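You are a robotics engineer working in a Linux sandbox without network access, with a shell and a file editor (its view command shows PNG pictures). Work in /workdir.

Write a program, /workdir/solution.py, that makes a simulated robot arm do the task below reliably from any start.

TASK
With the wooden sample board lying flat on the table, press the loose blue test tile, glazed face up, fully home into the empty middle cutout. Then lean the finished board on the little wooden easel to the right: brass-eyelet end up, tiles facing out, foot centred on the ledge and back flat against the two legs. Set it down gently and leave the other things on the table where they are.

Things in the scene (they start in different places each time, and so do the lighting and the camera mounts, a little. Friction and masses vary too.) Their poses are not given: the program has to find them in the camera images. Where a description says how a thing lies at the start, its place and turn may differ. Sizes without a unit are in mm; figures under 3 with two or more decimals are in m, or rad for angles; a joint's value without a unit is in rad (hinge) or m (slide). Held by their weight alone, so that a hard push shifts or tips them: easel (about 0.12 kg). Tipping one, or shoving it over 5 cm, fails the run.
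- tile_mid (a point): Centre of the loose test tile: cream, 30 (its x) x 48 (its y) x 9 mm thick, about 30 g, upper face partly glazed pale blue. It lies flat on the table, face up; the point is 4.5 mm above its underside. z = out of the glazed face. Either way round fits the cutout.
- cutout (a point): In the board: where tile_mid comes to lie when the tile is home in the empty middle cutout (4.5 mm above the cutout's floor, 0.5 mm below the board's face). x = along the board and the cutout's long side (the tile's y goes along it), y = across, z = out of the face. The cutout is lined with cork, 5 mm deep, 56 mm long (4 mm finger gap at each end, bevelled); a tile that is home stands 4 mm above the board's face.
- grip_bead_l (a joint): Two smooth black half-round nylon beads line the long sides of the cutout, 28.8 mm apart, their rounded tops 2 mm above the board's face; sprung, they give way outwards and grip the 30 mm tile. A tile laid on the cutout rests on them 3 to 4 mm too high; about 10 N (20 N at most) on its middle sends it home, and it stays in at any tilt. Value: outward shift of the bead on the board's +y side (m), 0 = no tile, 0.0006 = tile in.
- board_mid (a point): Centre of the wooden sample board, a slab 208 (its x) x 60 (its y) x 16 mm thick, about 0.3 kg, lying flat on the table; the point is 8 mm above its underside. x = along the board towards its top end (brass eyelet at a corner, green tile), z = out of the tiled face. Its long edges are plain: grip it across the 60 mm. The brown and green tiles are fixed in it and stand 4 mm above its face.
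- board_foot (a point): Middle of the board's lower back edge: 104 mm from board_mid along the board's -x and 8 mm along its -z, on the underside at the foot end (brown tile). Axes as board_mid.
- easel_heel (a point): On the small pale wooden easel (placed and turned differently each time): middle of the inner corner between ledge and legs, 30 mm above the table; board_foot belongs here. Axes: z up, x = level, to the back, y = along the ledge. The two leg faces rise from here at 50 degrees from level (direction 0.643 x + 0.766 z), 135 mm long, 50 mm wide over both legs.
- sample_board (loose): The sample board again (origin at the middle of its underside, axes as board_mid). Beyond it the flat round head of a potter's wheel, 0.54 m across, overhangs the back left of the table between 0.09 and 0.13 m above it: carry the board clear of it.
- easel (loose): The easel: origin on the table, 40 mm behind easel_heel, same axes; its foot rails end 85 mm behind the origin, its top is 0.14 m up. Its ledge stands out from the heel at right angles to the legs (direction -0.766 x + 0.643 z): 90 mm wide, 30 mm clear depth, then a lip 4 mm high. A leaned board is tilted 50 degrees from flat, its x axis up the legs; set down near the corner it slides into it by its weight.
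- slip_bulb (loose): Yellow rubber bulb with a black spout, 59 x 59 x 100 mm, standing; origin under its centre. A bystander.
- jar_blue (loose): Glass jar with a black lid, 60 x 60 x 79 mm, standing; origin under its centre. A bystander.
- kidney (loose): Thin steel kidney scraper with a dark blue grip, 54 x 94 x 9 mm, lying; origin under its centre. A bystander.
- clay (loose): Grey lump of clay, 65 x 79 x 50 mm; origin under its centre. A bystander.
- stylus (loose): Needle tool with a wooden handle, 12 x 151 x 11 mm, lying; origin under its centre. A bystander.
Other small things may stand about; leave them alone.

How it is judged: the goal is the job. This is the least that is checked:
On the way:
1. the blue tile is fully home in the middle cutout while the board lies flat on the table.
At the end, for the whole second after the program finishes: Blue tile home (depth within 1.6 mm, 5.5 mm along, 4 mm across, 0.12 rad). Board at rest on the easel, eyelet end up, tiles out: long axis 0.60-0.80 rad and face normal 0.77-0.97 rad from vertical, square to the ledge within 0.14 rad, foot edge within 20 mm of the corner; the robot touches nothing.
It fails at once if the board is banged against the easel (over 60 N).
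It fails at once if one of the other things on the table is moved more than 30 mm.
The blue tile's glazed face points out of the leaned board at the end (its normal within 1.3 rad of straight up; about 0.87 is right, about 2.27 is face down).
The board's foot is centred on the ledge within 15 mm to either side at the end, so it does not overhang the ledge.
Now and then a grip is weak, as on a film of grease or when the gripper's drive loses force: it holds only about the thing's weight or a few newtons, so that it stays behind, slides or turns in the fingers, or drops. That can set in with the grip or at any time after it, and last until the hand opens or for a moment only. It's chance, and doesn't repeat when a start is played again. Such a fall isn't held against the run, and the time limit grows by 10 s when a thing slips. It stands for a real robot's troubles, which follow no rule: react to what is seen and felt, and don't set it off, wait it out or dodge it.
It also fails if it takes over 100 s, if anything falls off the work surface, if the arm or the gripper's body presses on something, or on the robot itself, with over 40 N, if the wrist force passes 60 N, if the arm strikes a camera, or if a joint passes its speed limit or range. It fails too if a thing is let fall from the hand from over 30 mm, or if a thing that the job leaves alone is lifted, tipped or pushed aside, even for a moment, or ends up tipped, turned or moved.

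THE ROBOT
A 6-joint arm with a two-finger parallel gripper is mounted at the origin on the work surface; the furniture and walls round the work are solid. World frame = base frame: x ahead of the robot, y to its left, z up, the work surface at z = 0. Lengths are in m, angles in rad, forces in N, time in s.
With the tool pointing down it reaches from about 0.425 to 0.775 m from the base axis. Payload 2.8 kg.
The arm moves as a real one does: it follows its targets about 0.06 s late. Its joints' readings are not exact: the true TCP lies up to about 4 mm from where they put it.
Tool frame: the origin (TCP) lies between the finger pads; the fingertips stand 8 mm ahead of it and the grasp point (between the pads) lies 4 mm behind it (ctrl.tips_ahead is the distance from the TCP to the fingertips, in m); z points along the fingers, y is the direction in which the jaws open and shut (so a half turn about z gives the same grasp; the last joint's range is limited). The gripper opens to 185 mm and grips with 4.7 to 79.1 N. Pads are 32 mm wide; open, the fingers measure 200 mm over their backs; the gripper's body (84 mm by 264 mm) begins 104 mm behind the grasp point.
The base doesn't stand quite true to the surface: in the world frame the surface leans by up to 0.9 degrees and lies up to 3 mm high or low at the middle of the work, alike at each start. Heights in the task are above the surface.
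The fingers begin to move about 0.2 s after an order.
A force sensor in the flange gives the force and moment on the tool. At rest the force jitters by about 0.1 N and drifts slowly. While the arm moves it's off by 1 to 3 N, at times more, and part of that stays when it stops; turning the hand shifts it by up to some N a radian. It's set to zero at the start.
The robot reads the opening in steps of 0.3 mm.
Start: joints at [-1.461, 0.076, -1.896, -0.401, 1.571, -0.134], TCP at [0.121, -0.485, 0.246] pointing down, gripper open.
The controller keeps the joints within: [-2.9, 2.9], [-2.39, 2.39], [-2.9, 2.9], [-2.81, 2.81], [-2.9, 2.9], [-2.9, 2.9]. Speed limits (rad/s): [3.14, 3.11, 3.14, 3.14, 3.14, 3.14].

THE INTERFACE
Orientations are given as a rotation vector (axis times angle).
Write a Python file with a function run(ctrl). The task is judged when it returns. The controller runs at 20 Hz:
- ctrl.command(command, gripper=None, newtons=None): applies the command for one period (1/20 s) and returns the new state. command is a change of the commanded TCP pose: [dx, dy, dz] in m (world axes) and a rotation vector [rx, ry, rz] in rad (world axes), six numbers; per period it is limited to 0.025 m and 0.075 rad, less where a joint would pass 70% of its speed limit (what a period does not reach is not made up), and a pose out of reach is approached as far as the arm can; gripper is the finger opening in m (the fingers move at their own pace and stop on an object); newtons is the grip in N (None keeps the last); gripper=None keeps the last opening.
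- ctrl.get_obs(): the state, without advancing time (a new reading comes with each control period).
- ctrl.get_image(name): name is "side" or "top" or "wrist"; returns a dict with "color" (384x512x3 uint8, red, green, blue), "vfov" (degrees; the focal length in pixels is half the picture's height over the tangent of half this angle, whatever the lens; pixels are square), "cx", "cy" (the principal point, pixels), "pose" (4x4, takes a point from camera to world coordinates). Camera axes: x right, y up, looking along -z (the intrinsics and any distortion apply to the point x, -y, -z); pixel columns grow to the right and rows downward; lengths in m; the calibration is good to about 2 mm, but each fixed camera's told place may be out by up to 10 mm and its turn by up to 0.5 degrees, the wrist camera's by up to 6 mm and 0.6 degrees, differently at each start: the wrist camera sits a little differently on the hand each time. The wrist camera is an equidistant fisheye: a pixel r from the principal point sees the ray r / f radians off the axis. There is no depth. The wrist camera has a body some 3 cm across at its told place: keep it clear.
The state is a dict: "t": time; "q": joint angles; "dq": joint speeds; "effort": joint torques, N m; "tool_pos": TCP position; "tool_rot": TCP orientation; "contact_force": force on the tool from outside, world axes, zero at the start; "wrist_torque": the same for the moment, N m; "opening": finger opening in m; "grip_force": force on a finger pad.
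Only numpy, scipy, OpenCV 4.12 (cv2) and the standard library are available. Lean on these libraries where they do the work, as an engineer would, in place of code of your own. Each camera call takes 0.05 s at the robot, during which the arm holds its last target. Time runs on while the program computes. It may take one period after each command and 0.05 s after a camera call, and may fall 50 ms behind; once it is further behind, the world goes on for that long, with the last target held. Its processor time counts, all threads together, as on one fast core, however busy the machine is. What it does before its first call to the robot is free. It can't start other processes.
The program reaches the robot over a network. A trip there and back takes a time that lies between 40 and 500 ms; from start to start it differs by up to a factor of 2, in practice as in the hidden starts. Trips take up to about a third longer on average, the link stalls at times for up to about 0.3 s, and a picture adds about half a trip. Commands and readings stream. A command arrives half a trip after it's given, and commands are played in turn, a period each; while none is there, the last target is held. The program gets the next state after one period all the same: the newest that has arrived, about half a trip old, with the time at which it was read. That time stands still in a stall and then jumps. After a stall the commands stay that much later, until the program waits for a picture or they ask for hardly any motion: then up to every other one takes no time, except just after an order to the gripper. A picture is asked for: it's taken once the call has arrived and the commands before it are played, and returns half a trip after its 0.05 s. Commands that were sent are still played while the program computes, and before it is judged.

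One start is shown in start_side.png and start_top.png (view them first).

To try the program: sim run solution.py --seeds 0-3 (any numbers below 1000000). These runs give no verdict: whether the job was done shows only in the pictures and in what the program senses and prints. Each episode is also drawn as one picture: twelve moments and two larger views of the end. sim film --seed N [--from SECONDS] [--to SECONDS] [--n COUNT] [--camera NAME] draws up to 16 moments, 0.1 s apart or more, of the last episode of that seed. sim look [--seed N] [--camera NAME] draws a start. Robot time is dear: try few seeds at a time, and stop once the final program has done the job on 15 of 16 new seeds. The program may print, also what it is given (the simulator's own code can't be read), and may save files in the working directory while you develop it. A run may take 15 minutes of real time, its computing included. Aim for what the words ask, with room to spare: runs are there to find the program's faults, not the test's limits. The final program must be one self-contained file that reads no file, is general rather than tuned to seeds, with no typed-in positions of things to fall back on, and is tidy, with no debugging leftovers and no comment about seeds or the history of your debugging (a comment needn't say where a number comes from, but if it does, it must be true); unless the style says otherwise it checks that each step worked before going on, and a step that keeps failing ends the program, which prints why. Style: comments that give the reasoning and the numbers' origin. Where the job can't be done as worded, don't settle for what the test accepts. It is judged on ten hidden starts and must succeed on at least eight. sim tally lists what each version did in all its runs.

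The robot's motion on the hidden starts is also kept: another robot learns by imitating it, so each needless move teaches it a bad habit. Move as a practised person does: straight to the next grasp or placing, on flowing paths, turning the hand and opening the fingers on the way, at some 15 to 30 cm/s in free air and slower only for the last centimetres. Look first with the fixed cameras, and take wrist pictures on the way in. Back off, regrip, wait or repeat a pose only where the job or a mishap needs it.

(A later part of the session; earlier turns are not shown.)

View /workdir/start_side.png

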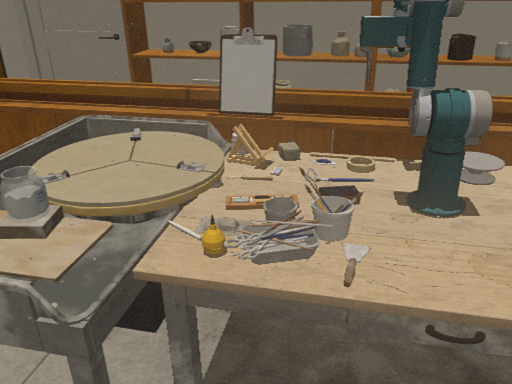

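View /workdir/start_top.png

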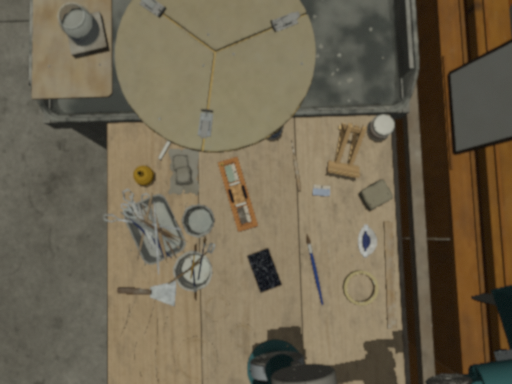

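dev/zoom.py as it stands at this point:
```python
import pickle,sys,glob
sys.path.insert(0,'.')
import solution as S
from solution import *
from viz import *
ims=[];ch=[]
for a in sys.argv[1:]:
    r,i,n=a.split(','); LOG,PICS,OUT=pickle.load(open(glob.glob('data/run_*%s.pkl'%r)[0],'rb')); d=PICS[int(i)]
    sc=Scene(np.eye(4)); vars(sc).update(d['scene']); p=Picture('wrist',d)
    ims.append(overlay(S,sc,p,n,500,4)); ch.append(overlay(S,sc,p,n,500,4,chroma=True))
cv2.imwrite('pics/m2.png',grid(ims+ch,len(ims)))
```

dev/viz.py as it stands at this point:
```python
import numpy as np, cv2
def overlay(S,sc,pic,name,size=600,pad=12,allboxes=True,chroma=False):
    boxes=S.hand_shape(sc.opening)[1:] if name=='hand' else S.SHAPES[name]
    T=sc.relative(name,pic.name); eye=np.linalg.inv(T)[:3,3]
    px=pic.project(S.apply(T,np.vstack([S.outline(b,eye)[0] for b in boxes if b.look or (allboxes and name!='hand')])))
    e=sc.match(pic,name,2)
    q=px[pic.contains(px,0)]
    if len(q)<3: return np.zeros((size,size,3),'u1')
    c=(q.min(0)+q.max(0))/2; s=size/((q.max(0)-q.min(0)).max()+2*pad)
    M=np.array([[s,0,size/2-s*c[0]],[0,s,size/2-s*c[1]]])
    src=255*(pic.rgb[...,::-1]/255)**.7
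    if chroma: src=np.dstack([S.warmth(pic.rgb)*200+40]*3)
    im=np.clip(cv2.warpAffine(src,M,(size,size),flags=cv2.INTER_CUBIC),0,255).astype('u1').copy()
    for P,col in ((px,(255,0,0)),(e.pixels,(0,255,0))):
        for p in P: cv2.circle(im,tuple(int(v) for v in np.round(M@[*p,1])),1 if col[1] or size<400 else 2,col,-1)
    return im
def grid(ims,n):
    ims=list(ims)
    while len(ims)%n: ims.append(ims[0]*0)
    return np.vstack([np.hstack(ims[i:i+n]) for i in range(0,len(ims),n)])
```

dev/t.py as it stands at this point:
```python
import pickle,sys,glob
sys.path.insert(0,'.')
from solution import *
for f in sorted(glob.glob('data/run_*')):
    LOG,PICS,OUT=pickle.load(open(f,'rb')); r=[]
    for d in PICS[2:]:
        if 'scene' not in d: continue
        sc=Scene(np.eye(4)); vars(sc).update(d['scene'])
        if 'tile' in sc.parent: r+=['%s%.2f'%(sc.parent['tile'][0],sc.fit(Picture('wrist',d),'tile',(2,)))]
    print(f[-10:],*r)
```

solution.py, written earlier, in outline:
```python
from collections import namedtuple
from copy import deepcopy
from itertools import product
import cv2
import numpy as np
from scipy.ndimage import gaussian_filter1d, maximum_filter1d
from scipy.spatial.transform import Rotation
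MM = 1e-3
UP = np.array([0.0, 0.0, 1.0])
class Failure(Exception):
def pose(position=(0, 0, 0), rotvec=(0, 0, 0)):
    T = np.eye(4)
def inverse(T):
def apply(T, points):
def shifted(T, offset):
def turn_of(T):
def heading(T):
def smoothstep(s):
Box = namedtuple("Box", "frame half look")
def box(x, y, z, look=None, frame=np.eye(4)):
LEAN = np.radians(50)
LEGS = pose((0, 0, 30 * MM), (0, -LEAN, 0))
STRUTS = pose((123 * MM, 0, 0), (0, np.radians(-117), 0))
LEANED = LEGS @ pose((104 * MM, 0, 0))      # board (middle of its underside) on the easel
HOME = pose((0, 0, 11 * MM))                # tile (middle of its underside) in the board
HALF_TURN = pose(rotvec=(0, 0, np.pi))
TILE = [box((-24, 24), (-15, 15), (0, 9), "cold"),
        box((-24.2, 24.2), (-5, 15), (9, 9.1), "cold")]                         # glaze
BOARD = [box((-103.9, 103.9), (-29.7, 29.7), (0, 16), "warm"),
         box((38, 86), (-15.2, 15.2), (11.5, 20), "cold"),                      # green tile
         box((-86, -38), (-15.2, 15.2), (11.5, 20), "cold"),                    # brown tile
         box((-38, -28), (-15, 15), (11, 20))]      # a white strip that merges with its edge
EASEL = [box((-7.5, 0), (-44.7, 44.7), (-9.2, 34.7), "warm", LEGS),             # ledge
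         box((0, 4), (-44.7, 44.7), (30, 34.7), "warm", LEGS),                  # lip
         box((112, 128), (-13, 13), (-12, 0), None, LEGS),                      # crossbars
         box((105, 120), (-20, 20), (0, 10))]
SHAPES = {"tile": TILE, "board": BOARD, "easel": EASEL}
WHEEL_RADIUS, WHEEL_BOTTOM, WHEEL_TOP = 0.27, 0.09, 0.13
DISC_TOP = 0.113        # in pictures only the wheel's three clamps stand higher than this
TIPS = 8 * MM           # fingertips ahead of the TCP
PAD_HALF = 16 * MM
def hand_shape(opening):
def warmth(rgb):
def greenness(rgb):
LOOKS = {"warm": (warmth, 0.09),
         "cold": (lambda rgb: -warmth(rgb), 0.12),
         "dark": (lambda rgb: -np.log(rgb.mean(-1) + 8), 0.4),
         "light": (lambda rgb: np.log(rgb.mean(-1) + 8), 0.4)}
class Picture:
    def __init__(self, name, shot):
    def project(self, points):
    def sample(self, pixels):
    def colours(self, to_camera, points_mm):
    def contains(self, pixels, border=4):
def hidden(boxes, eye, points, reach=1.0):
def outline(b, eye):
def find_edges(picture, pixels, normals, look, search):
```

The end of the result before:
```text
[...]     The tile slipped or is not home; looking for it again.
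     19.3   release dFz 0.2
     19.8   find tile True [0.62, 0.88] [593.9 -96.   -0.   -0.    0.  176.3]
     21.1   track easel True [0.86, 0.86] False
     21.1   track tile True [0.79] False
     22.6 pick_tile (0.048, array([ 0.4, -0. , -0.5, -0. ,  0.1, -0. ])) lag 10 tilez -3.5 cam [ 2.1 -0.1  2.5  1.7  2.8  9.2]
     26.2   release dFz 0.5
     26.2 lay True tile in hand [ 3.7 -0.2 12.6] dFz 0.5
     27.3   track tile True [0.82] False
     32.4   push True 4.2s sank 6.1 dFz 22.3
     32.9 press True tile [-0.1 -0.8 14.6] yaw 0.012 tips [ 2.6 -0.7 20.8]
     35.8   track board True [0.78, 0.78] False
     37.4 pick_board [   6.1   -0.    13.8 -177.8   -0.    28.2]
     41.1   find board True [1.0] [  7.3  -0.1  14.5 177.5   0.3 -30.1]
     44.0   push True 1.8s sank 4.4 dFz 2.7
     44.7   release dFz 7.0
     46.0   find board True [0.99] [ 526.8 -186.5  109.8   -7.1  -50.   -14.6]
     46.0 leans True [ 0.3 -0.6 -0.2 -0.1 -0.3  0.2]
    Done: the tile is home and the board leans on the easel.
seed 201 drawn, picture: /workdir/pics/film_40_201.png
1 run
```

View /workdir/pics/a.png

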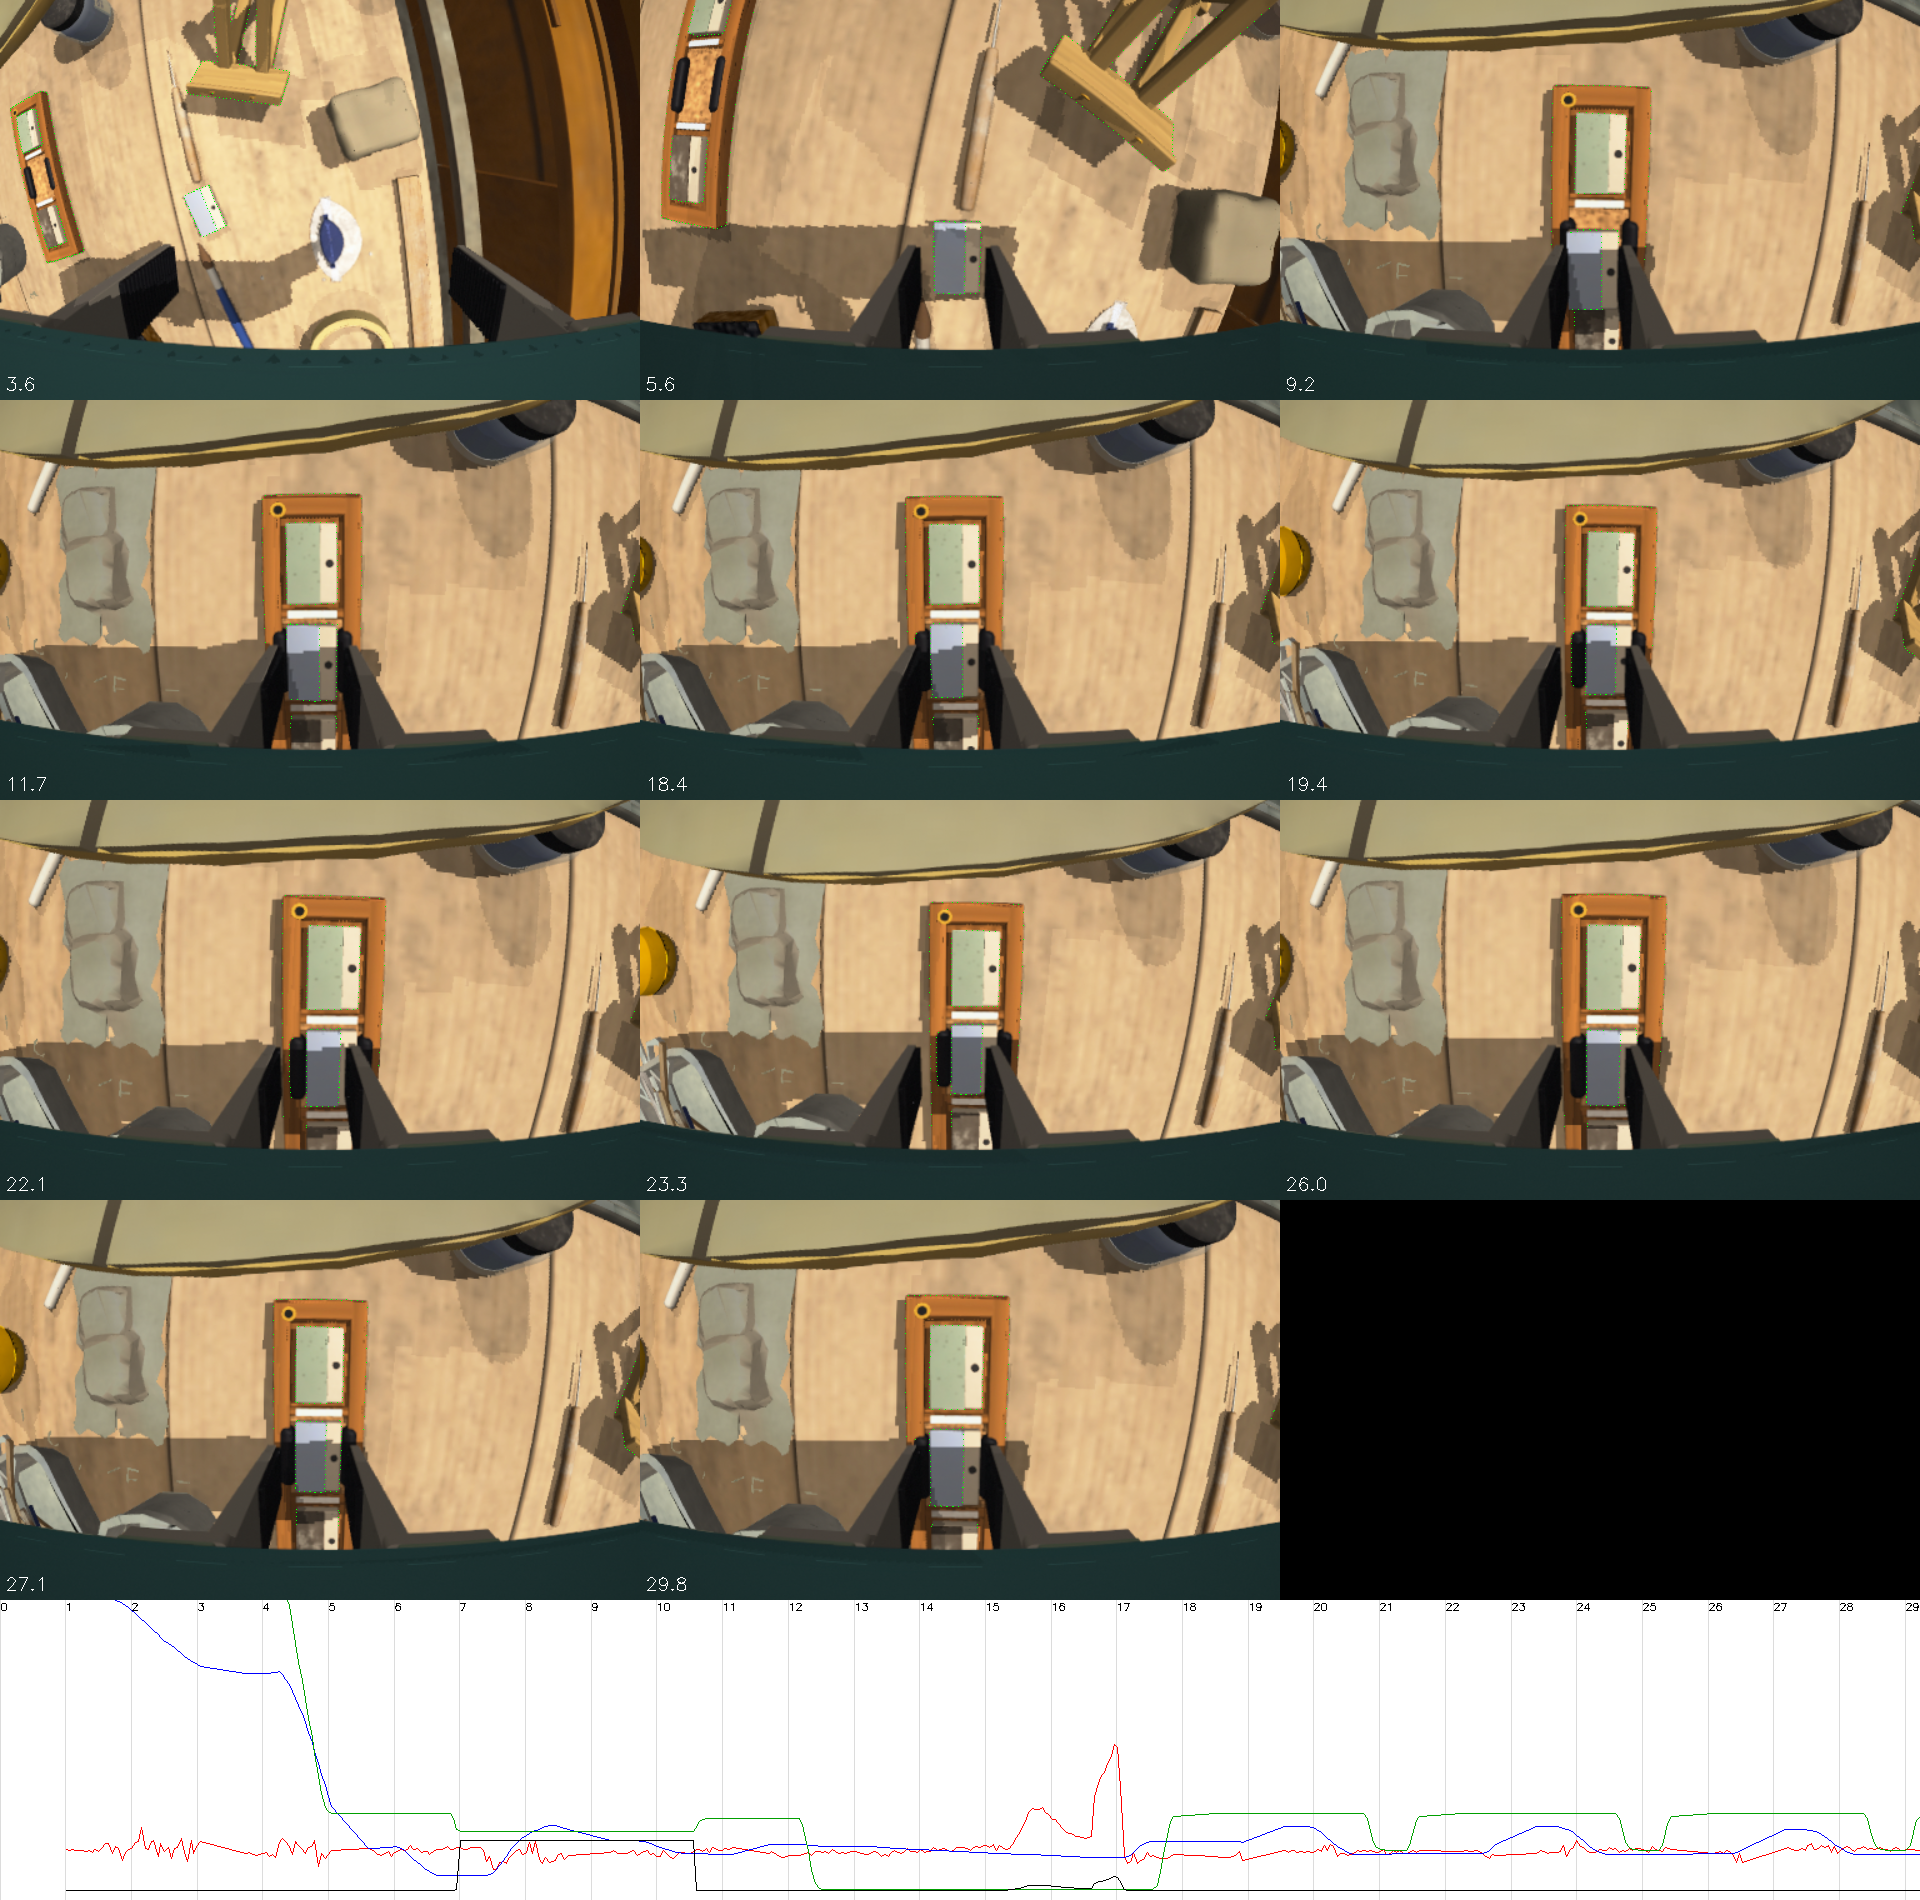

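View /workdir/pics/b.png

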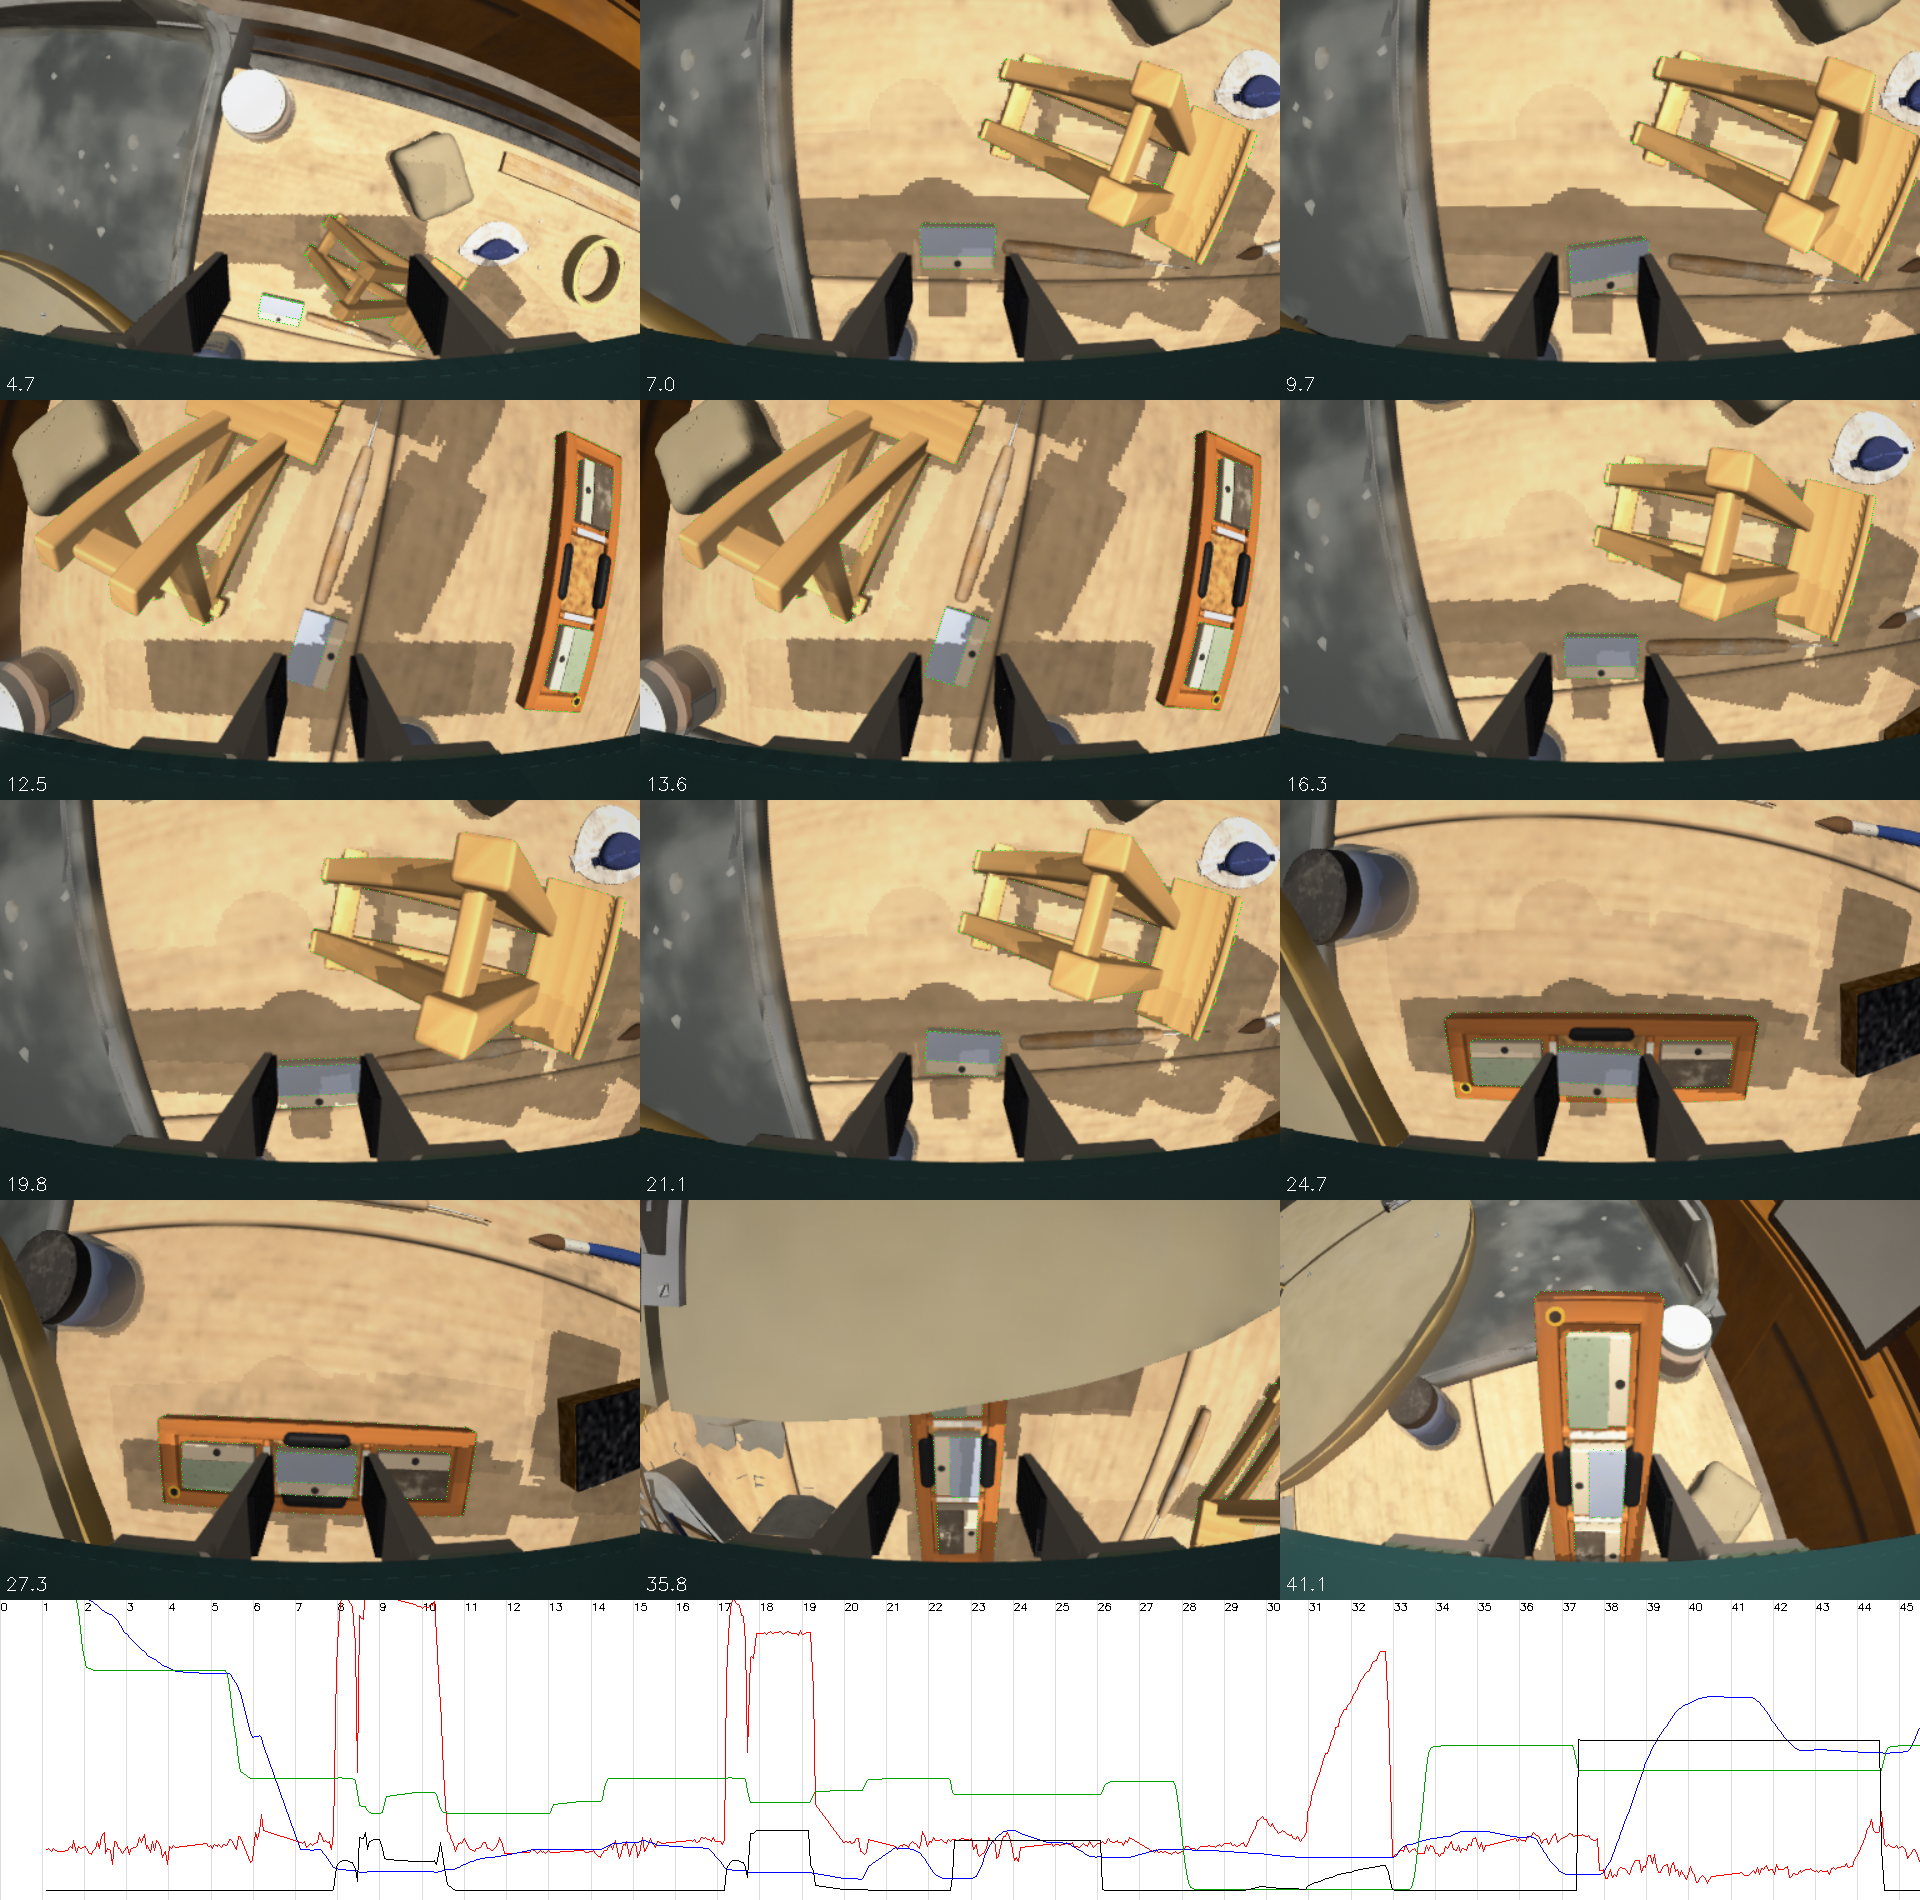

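```bash
cd /workdir; python3 dev/zoom.py 601824,1,hand 601824,2,hand 722750,2,hand 332877,2,hand; cat > dev/t.py <<'E'
import pickle,sys,glob
sys.path.insert(0,'.')
from solution import *
from viz import *
np.set_printoptions(precision=1,suppress=True,linewidth=200)
ims=[]
for f in sorted(glob.glob('data/run_*')):
    LOG,PICS,OUT=pickle.load(open(f,'rb')); d=PICS[1]; p=Picture('wrist',d); r=[]
    for se in ((4,2,2),(14,8,4,2)):
        sc=Scene(d['scene']['nominal']['wrist']); sc.register(p,d['obs']['opening']); r+=[round(sc.fit(p,'hand',se),2),sc.error[6:12]*1e3]
    print(f[-10:],*r,PICS[-1]['scene']['error'][6:12]*1e3)
    if f[-10:-4] in ('508970','601824','457241','019835','813466','661120','332877','227093'):
      for i in (0,2,3):
        d=PICS[i]; sc=Scene(np.eye(4)); vars(sc).update(PICS[max(i,1)]['scene']); p=Picture(d['name'],d)
        x,y=np.mgrid[-.1:.1:.001,-.1:.1:.001]; rgb=p.sample(p.project(apply(sc.relative('tile',d['name']),np.dstack([x,y,x*0+.006]))))
        w=warmth(rgb); g=greenness(rgb); ims+=[rgb[...,::-1].astype('u1'),np.clip(np.dstack([128-(w-np.median(w))*600,128+(g-np.median(g))*600,128+(w-np.median(w))*600]),0,255).astype('u1')]
cv2.imwrite('pics/m.png',cv2.resize(grid(ims,6),None,fx=1.25,fy=1.25))
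E
python3 dev/t.py
```

View /workdir/pics/m2.png

View /workdir/pics/m.png

```text
419429.pkl 0.71 [-2.1  1.  -1.1  3.3 -5.7 16.9] 1.0 [-1.7  3.8 -0.6  1.1 -5.9 -5. ] [-1.8  3.6 -0.7  2.1 -6.3 -5.3]
122820.pkl 0.45 [-0.2 -0.6  1.1  2.9  1.5  7.7] 0.98 [ 0.   4.5  2.  -1.1  2.2  5.1] [ 0.1  4.7  1.9 -2.2  2.5  4.6]
813466.pkl 0.99 [-0.8 -3.9  1.3 -3.  -0.1  4.6] 0.99 [-0.8 -3.9  1.3 -3.  -0.1  4.6] [-0.7 -4.1  1.3 -2.1  0.4  3.8]
019835.pkl 1.0 [-1.7  1.7 -2.6 -4.   4.2  2.5] 1.0 [-1.7  1.7 -2.6 -4.   4.2  2.5] [-1.7  1.5 -2.6 -3.1  4.2  2.2]
495717.pkl 1.0 [ 0.3  2.5 -4.1  3.5  1.9  4. ] 1.0 [ 0.2  2.5 -4.1  3.5  1.8  4. ] [ 0.6  2.1 -4.   6.   3.3  3.5]
659755.pkl 0.68 [ 3.6  0.5 -0.  -3.8 -2.3 -9. ] 1.0 [ 3.2  2.4  0.3 -5.5 -2.9  6.7] [ 3.   2.6  0.3 -6.5 -3.5  6.7]
689176.pkl 0.97 [ 1.  -1.1 -1.9 -1.7  4.   1.2] 0.97 [ 1.  -1.1 -1.9 -1.7  4.   1.1] [ 1.6 -0.9 -2.  -2.6  6.3  0.1]
650740.pkl 1.0 [ 0.8  0.7 -2.6 -1.4 -4.5  7. ] 1.0 [ 0.8  0.7 -2.6 -1.4 -4.5  7. ] [ 0.3  1.  -2.7 -3.3 -6.3  6.9]
673745.pkl 1.0 [ 3.1  1.4 -0.2 -3.6 -0.2 -3.1] 1.0 [ 3.1  1.4 -0.2 -3.6 -0.3 -3.1] [ 3.6  1.4 -0.3 -4.   1.6 -4.1]
740246.pkl 1.0 [-2.  -1.9 -0.4  1.1 -1.6 -2.3] 1.0 [-2.  -1.9 -0.4  1.3 -1.6 -2.3] [-2.1 -2.1 -0.4  2.4 -2.  -2.4]
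813274.pkl 1.0 [ 1.4  2.4  0.9 -1.9  4.4  1.4] 1.0 [ 1.4  2.5  0.9 -2.   4.2  1.3] [ 2.2  1.8  1.   1.6  7.1 -0.2]
888785.pkl 1.0 [ 0.8 -3.3  2.8 -1.9  3.7  1.2] 1.0 [ 0.8 -3.3  2.8 -1.8  3.7  1.2] [ 0.5 -3.4  2.8 -1.4  2.5  1.4]
257087.pkl 1.0 [ 3.4  2.5  4.8  3.7  1.6 -0.4] 1.0 [ 3.4  2.5  4.8  3.6  1.5 -0.4] [ 4.1  2.3  4.8  4.9  4.1 -1.6]
661120.pkl 1.0 [-2.  -1.9 -0.4  1.1 -1.6 -2.3] 1.0 [-2.  -1.9 -0.4  1.3 -1.6 -2.3] [-1.9 -2.1 -0.4  2.  -1.4 -2.6]
457241.pkl 1.0 [ 0.8 -3.3  2.8 -1.9  3.7  1.2] 1.0 [ 0.8 -3.3  2.8 -1.8  3.7  1.2] [ 1.3 -3.6  2.8 -0.   5.9  0.8]
496966.pkl 1.0 [ 0.6  2.9 -0.9  1.5  0.8 -5.6] 1.0 [ 0.6  2.9 -0.9  1.6  1.  -5.4] [ 1.   2.7 -1.   2.7  2.8 -6. ]
546608.pkl 0.65 [  1.8   2.3   0.1  -1.2   1.7 -12.2] 0.96 [ 1.3  4.   0.5 -0.6  1.1  6.1] [ 1.4  3.9  0.4 -0.3  1.3  5.4]
603821.pkl 0.98 [ 1.8 -2.9  4.6 -2.2  2.2 -1.6] 0.98 [ 1.9 -2.9  4.7 -2.3  2.3 -1.7] [ 2.6 -3.1  4.7 -1.1  5.5 -2.4]
722750.pkl 0.66 [-2.   0.8  0.7  1.4  1.2 18.1] 1.0 [-1.7  2.4  1.1  1.4  1.2  2.9] [-1.2  2.   1.2  3.3  3.2  2.2]
058390.pkl 1.0 [ 2.5  3.4 -0.5 -0.8  2.2  1. ] 1.0 [ 2.5  3.3 -0.5 -0.6  2.3  1. ] [ 3.   3.5 -0.6 -1.7  4.   0. ]
227093.pkl 1.0 [-0.8  0.2  2.2 -4.  -3.1 -7.9] 1.0 [-0.8  0.2  2.2 -4.1 -3.2 -7.8] [-0.9 -0.   2.2 -3.  -3.6 -8. ]
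332877.pkl 0.91 [-0.2  0.1 -2.   0.4 -3.2  0.7] 0.91 [-0.1  0.2 -2.   0.2 -3.1  0.7] [-0.3  0.3 -2.  -0.6 -4.   0.4]
366541.pkl 1.0 [-3.9 -0.2 -1.1 -2.1  1.1 -8.3] 1.0 [-4.  -0.3 -1.1 -2.   0.8 -8.3] [-3.9 -0.3 -1.1 -1.8  1.3 -9.1]
681208.pkl 0.7 [  2.    1.6   3.8  -1.6   0.6 -14.8] 0.98 [ 1.2  3.4  4.3 -1.  -0.9  4.7] [2.1 3.1 4.4 0.9 2.3 3.3]
174472.pkl 1.0 [-4.3 -0.6 -1.1 -3.8  3.6  7.1] 1.0 [-4.3 -0.5 -1.1 -4.   3.7  7.1] [-3.9 -0.5 -1.1 -4.1  5.5  6.6]
250562.pkl 0.99 [ 0.7  4.5 -1.9 -2.7 -0.5 -0.3] 0.99 [ 0.6  4.5 -1.9 -2.9 -1.1 -0.2] [ 0.9  4.7 -2.  -4.1 -0.  -0.8]
814367.pkl 1.0 [-0.3  2.4 -0.  -3.1 -1.2 -7.1] 1.0 [-0.3  2.4 -0.1 -3.1 -1.3 -7.1] [ 0.3  2.5 -0.  -3.8  1.3 -8.2]
601824.pkl 0.92 [ 0.6 -4.7  1.4 -3.4 -9.4 15.5] 1.0 [ 3.4 -4.3 -1.4 -2.3 -4.9  5.1] [ 1.4 -5.5  1.5  1.2 -6.9 13.5]
508970.pkl 1.0 [ 1.8  0.4  2.4 -0.7  1.8  9.7] 1.0 [ 1.9  0.4  2.4 -0.8  1.9  9.6] [ 2.1 -0.   2.5  1.4  2.8  9.2]
```

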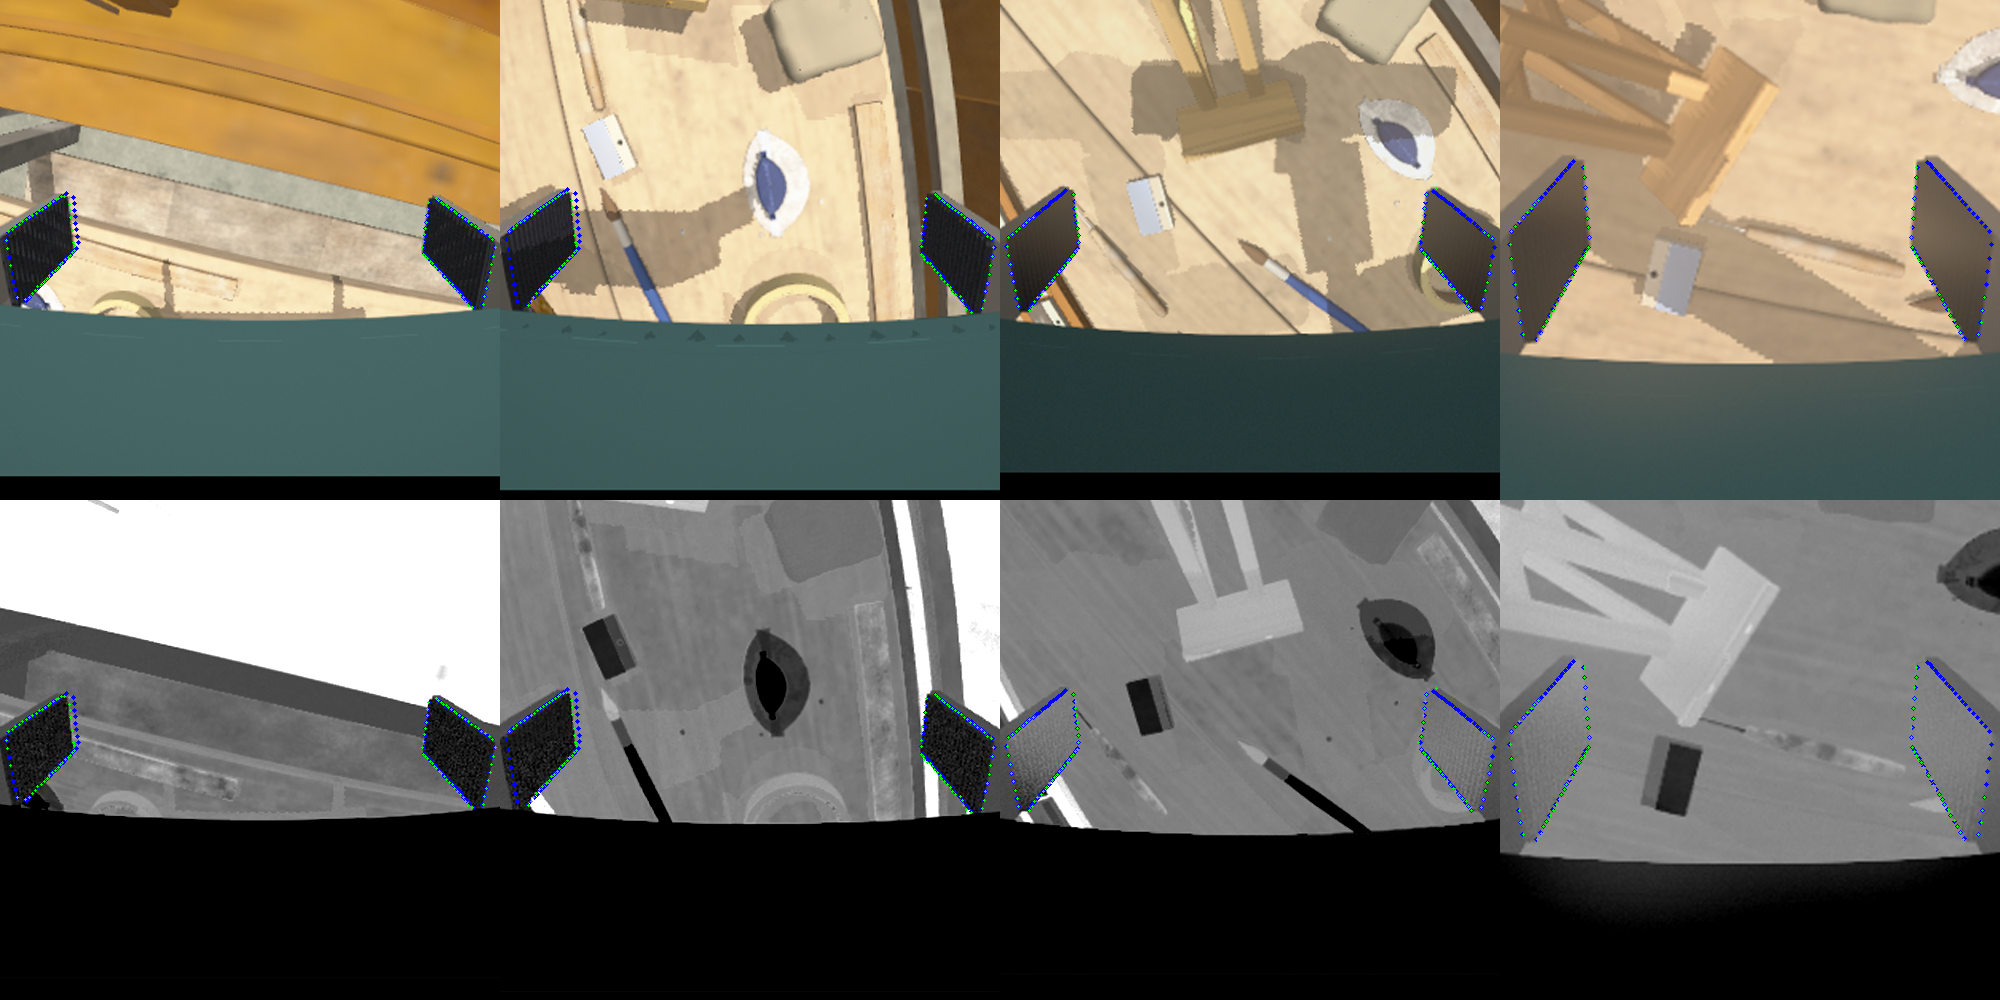

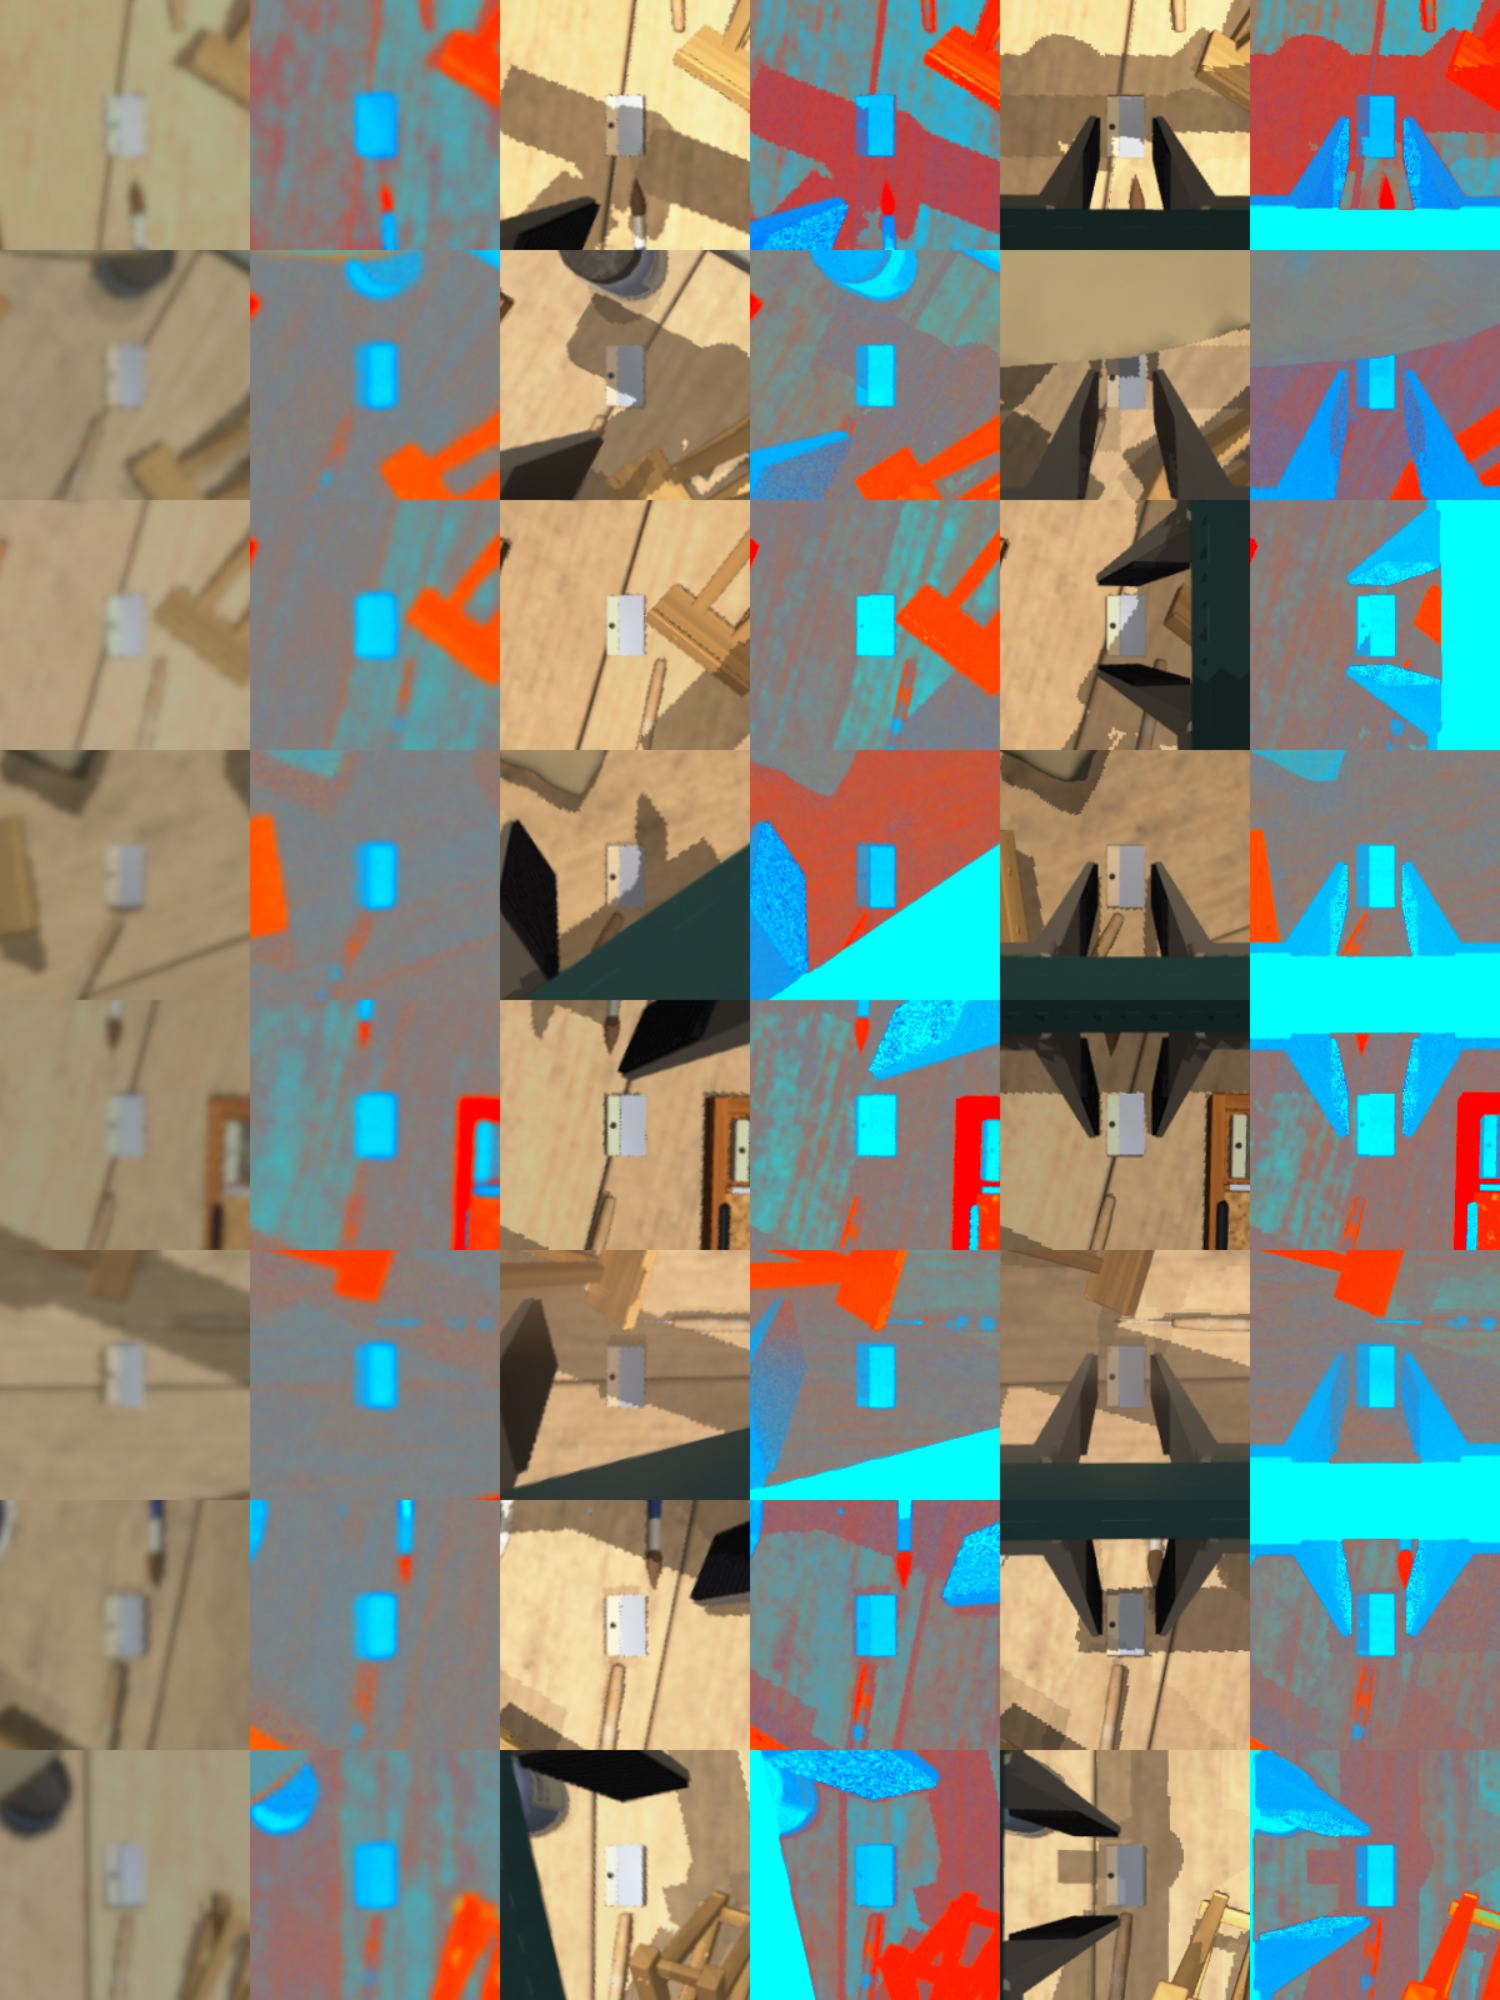

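```bash
cd /workdir; cat > dev/t.py <<'E'
import pickle,sys,glob
sys.path.insert(0,'.')
from solution import *
from viz import *
np.set_printoptions(precision=2,suppress=True,linewidth=200)
LOG,PICS,OUT=pickle.load(open(glob.glob('data/run_*888785*')[0],'rb')); d=PICS[4]; sc=Scene(np.eye(4)); vars(sc).update(d['scene']); p=Picture('wrist',d); T=sc.relative('wrist','table')
def un(u,v):
    q=(np.array([u,v])-p.centre)/p.focal; a=np.linalg.norm(q); r=T[:3,:3]@np.r_[q/a*np.sin(a)*(1,-1),-np.cos(a)]; return T[:3,3]+r*(.006-T[2,3])/r[2]
A=un((1826-1280)/1.25,294/1.25); B=un((1745-1280)/1.25,117/1.25); print(np.linalg.norm(A-B)); F=lying(*A[:2],np.arctan2(*(B-A)[1::-1]))
y,x=np.mgrid[-.02:.0201:.001,-.01:.165:.001]; rgb=p.sample(p.project(apply(inverse(T)@F,np.dstack([x,y,x*0+.006]))))
w=warmth(rgb); g=w+greenness(rgb)
for c in (w,g): print((c[17:24].mean(0)-np.r_[c[:8],c[-8:]].mean(0))[10:170].reshape(-1,5).mean(1))
cv2.imwrite('pics/m2.png',cv2.resize(np.vstack([rgb[...,::-1]]+[np.dstack([128+(c-np.median(c))*500]*3) for c in (w,g)]).clip(0,255).astype('u1'),None,fx=5,fy=5))
E
python3 dev/t.py
```

View /workdir/pics/m2.png

```text
0.15206672916316136
[ 0.05  0.11  0.11  0.11  0.18  0.18  0.12  0.08  0.11  0.01 -0.1  -0.05  0.06 -0.   -0.06 -0.1  -0.05 -0.01 -0.    0.06  0.05 -0.04 -0.1  -0.09 -0.09 -0.08 -0.07 -0.06 -0.06 -0.02 -0.01  0.01]
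[ 0.01  0.04  0.04  0.04  0.1   0.1   0.06  0.03  0.05 -0.01 -0.08 -0.04  0.02 -0.01 -0.04 -0.07 -0.04 -0.02 -0.01  0.03  0.03 -0.02 -0.06 -0.05 -0.05 -0.05 -0.04 -0.04 -0.04 -0.01 -0.01  0.  ]
```

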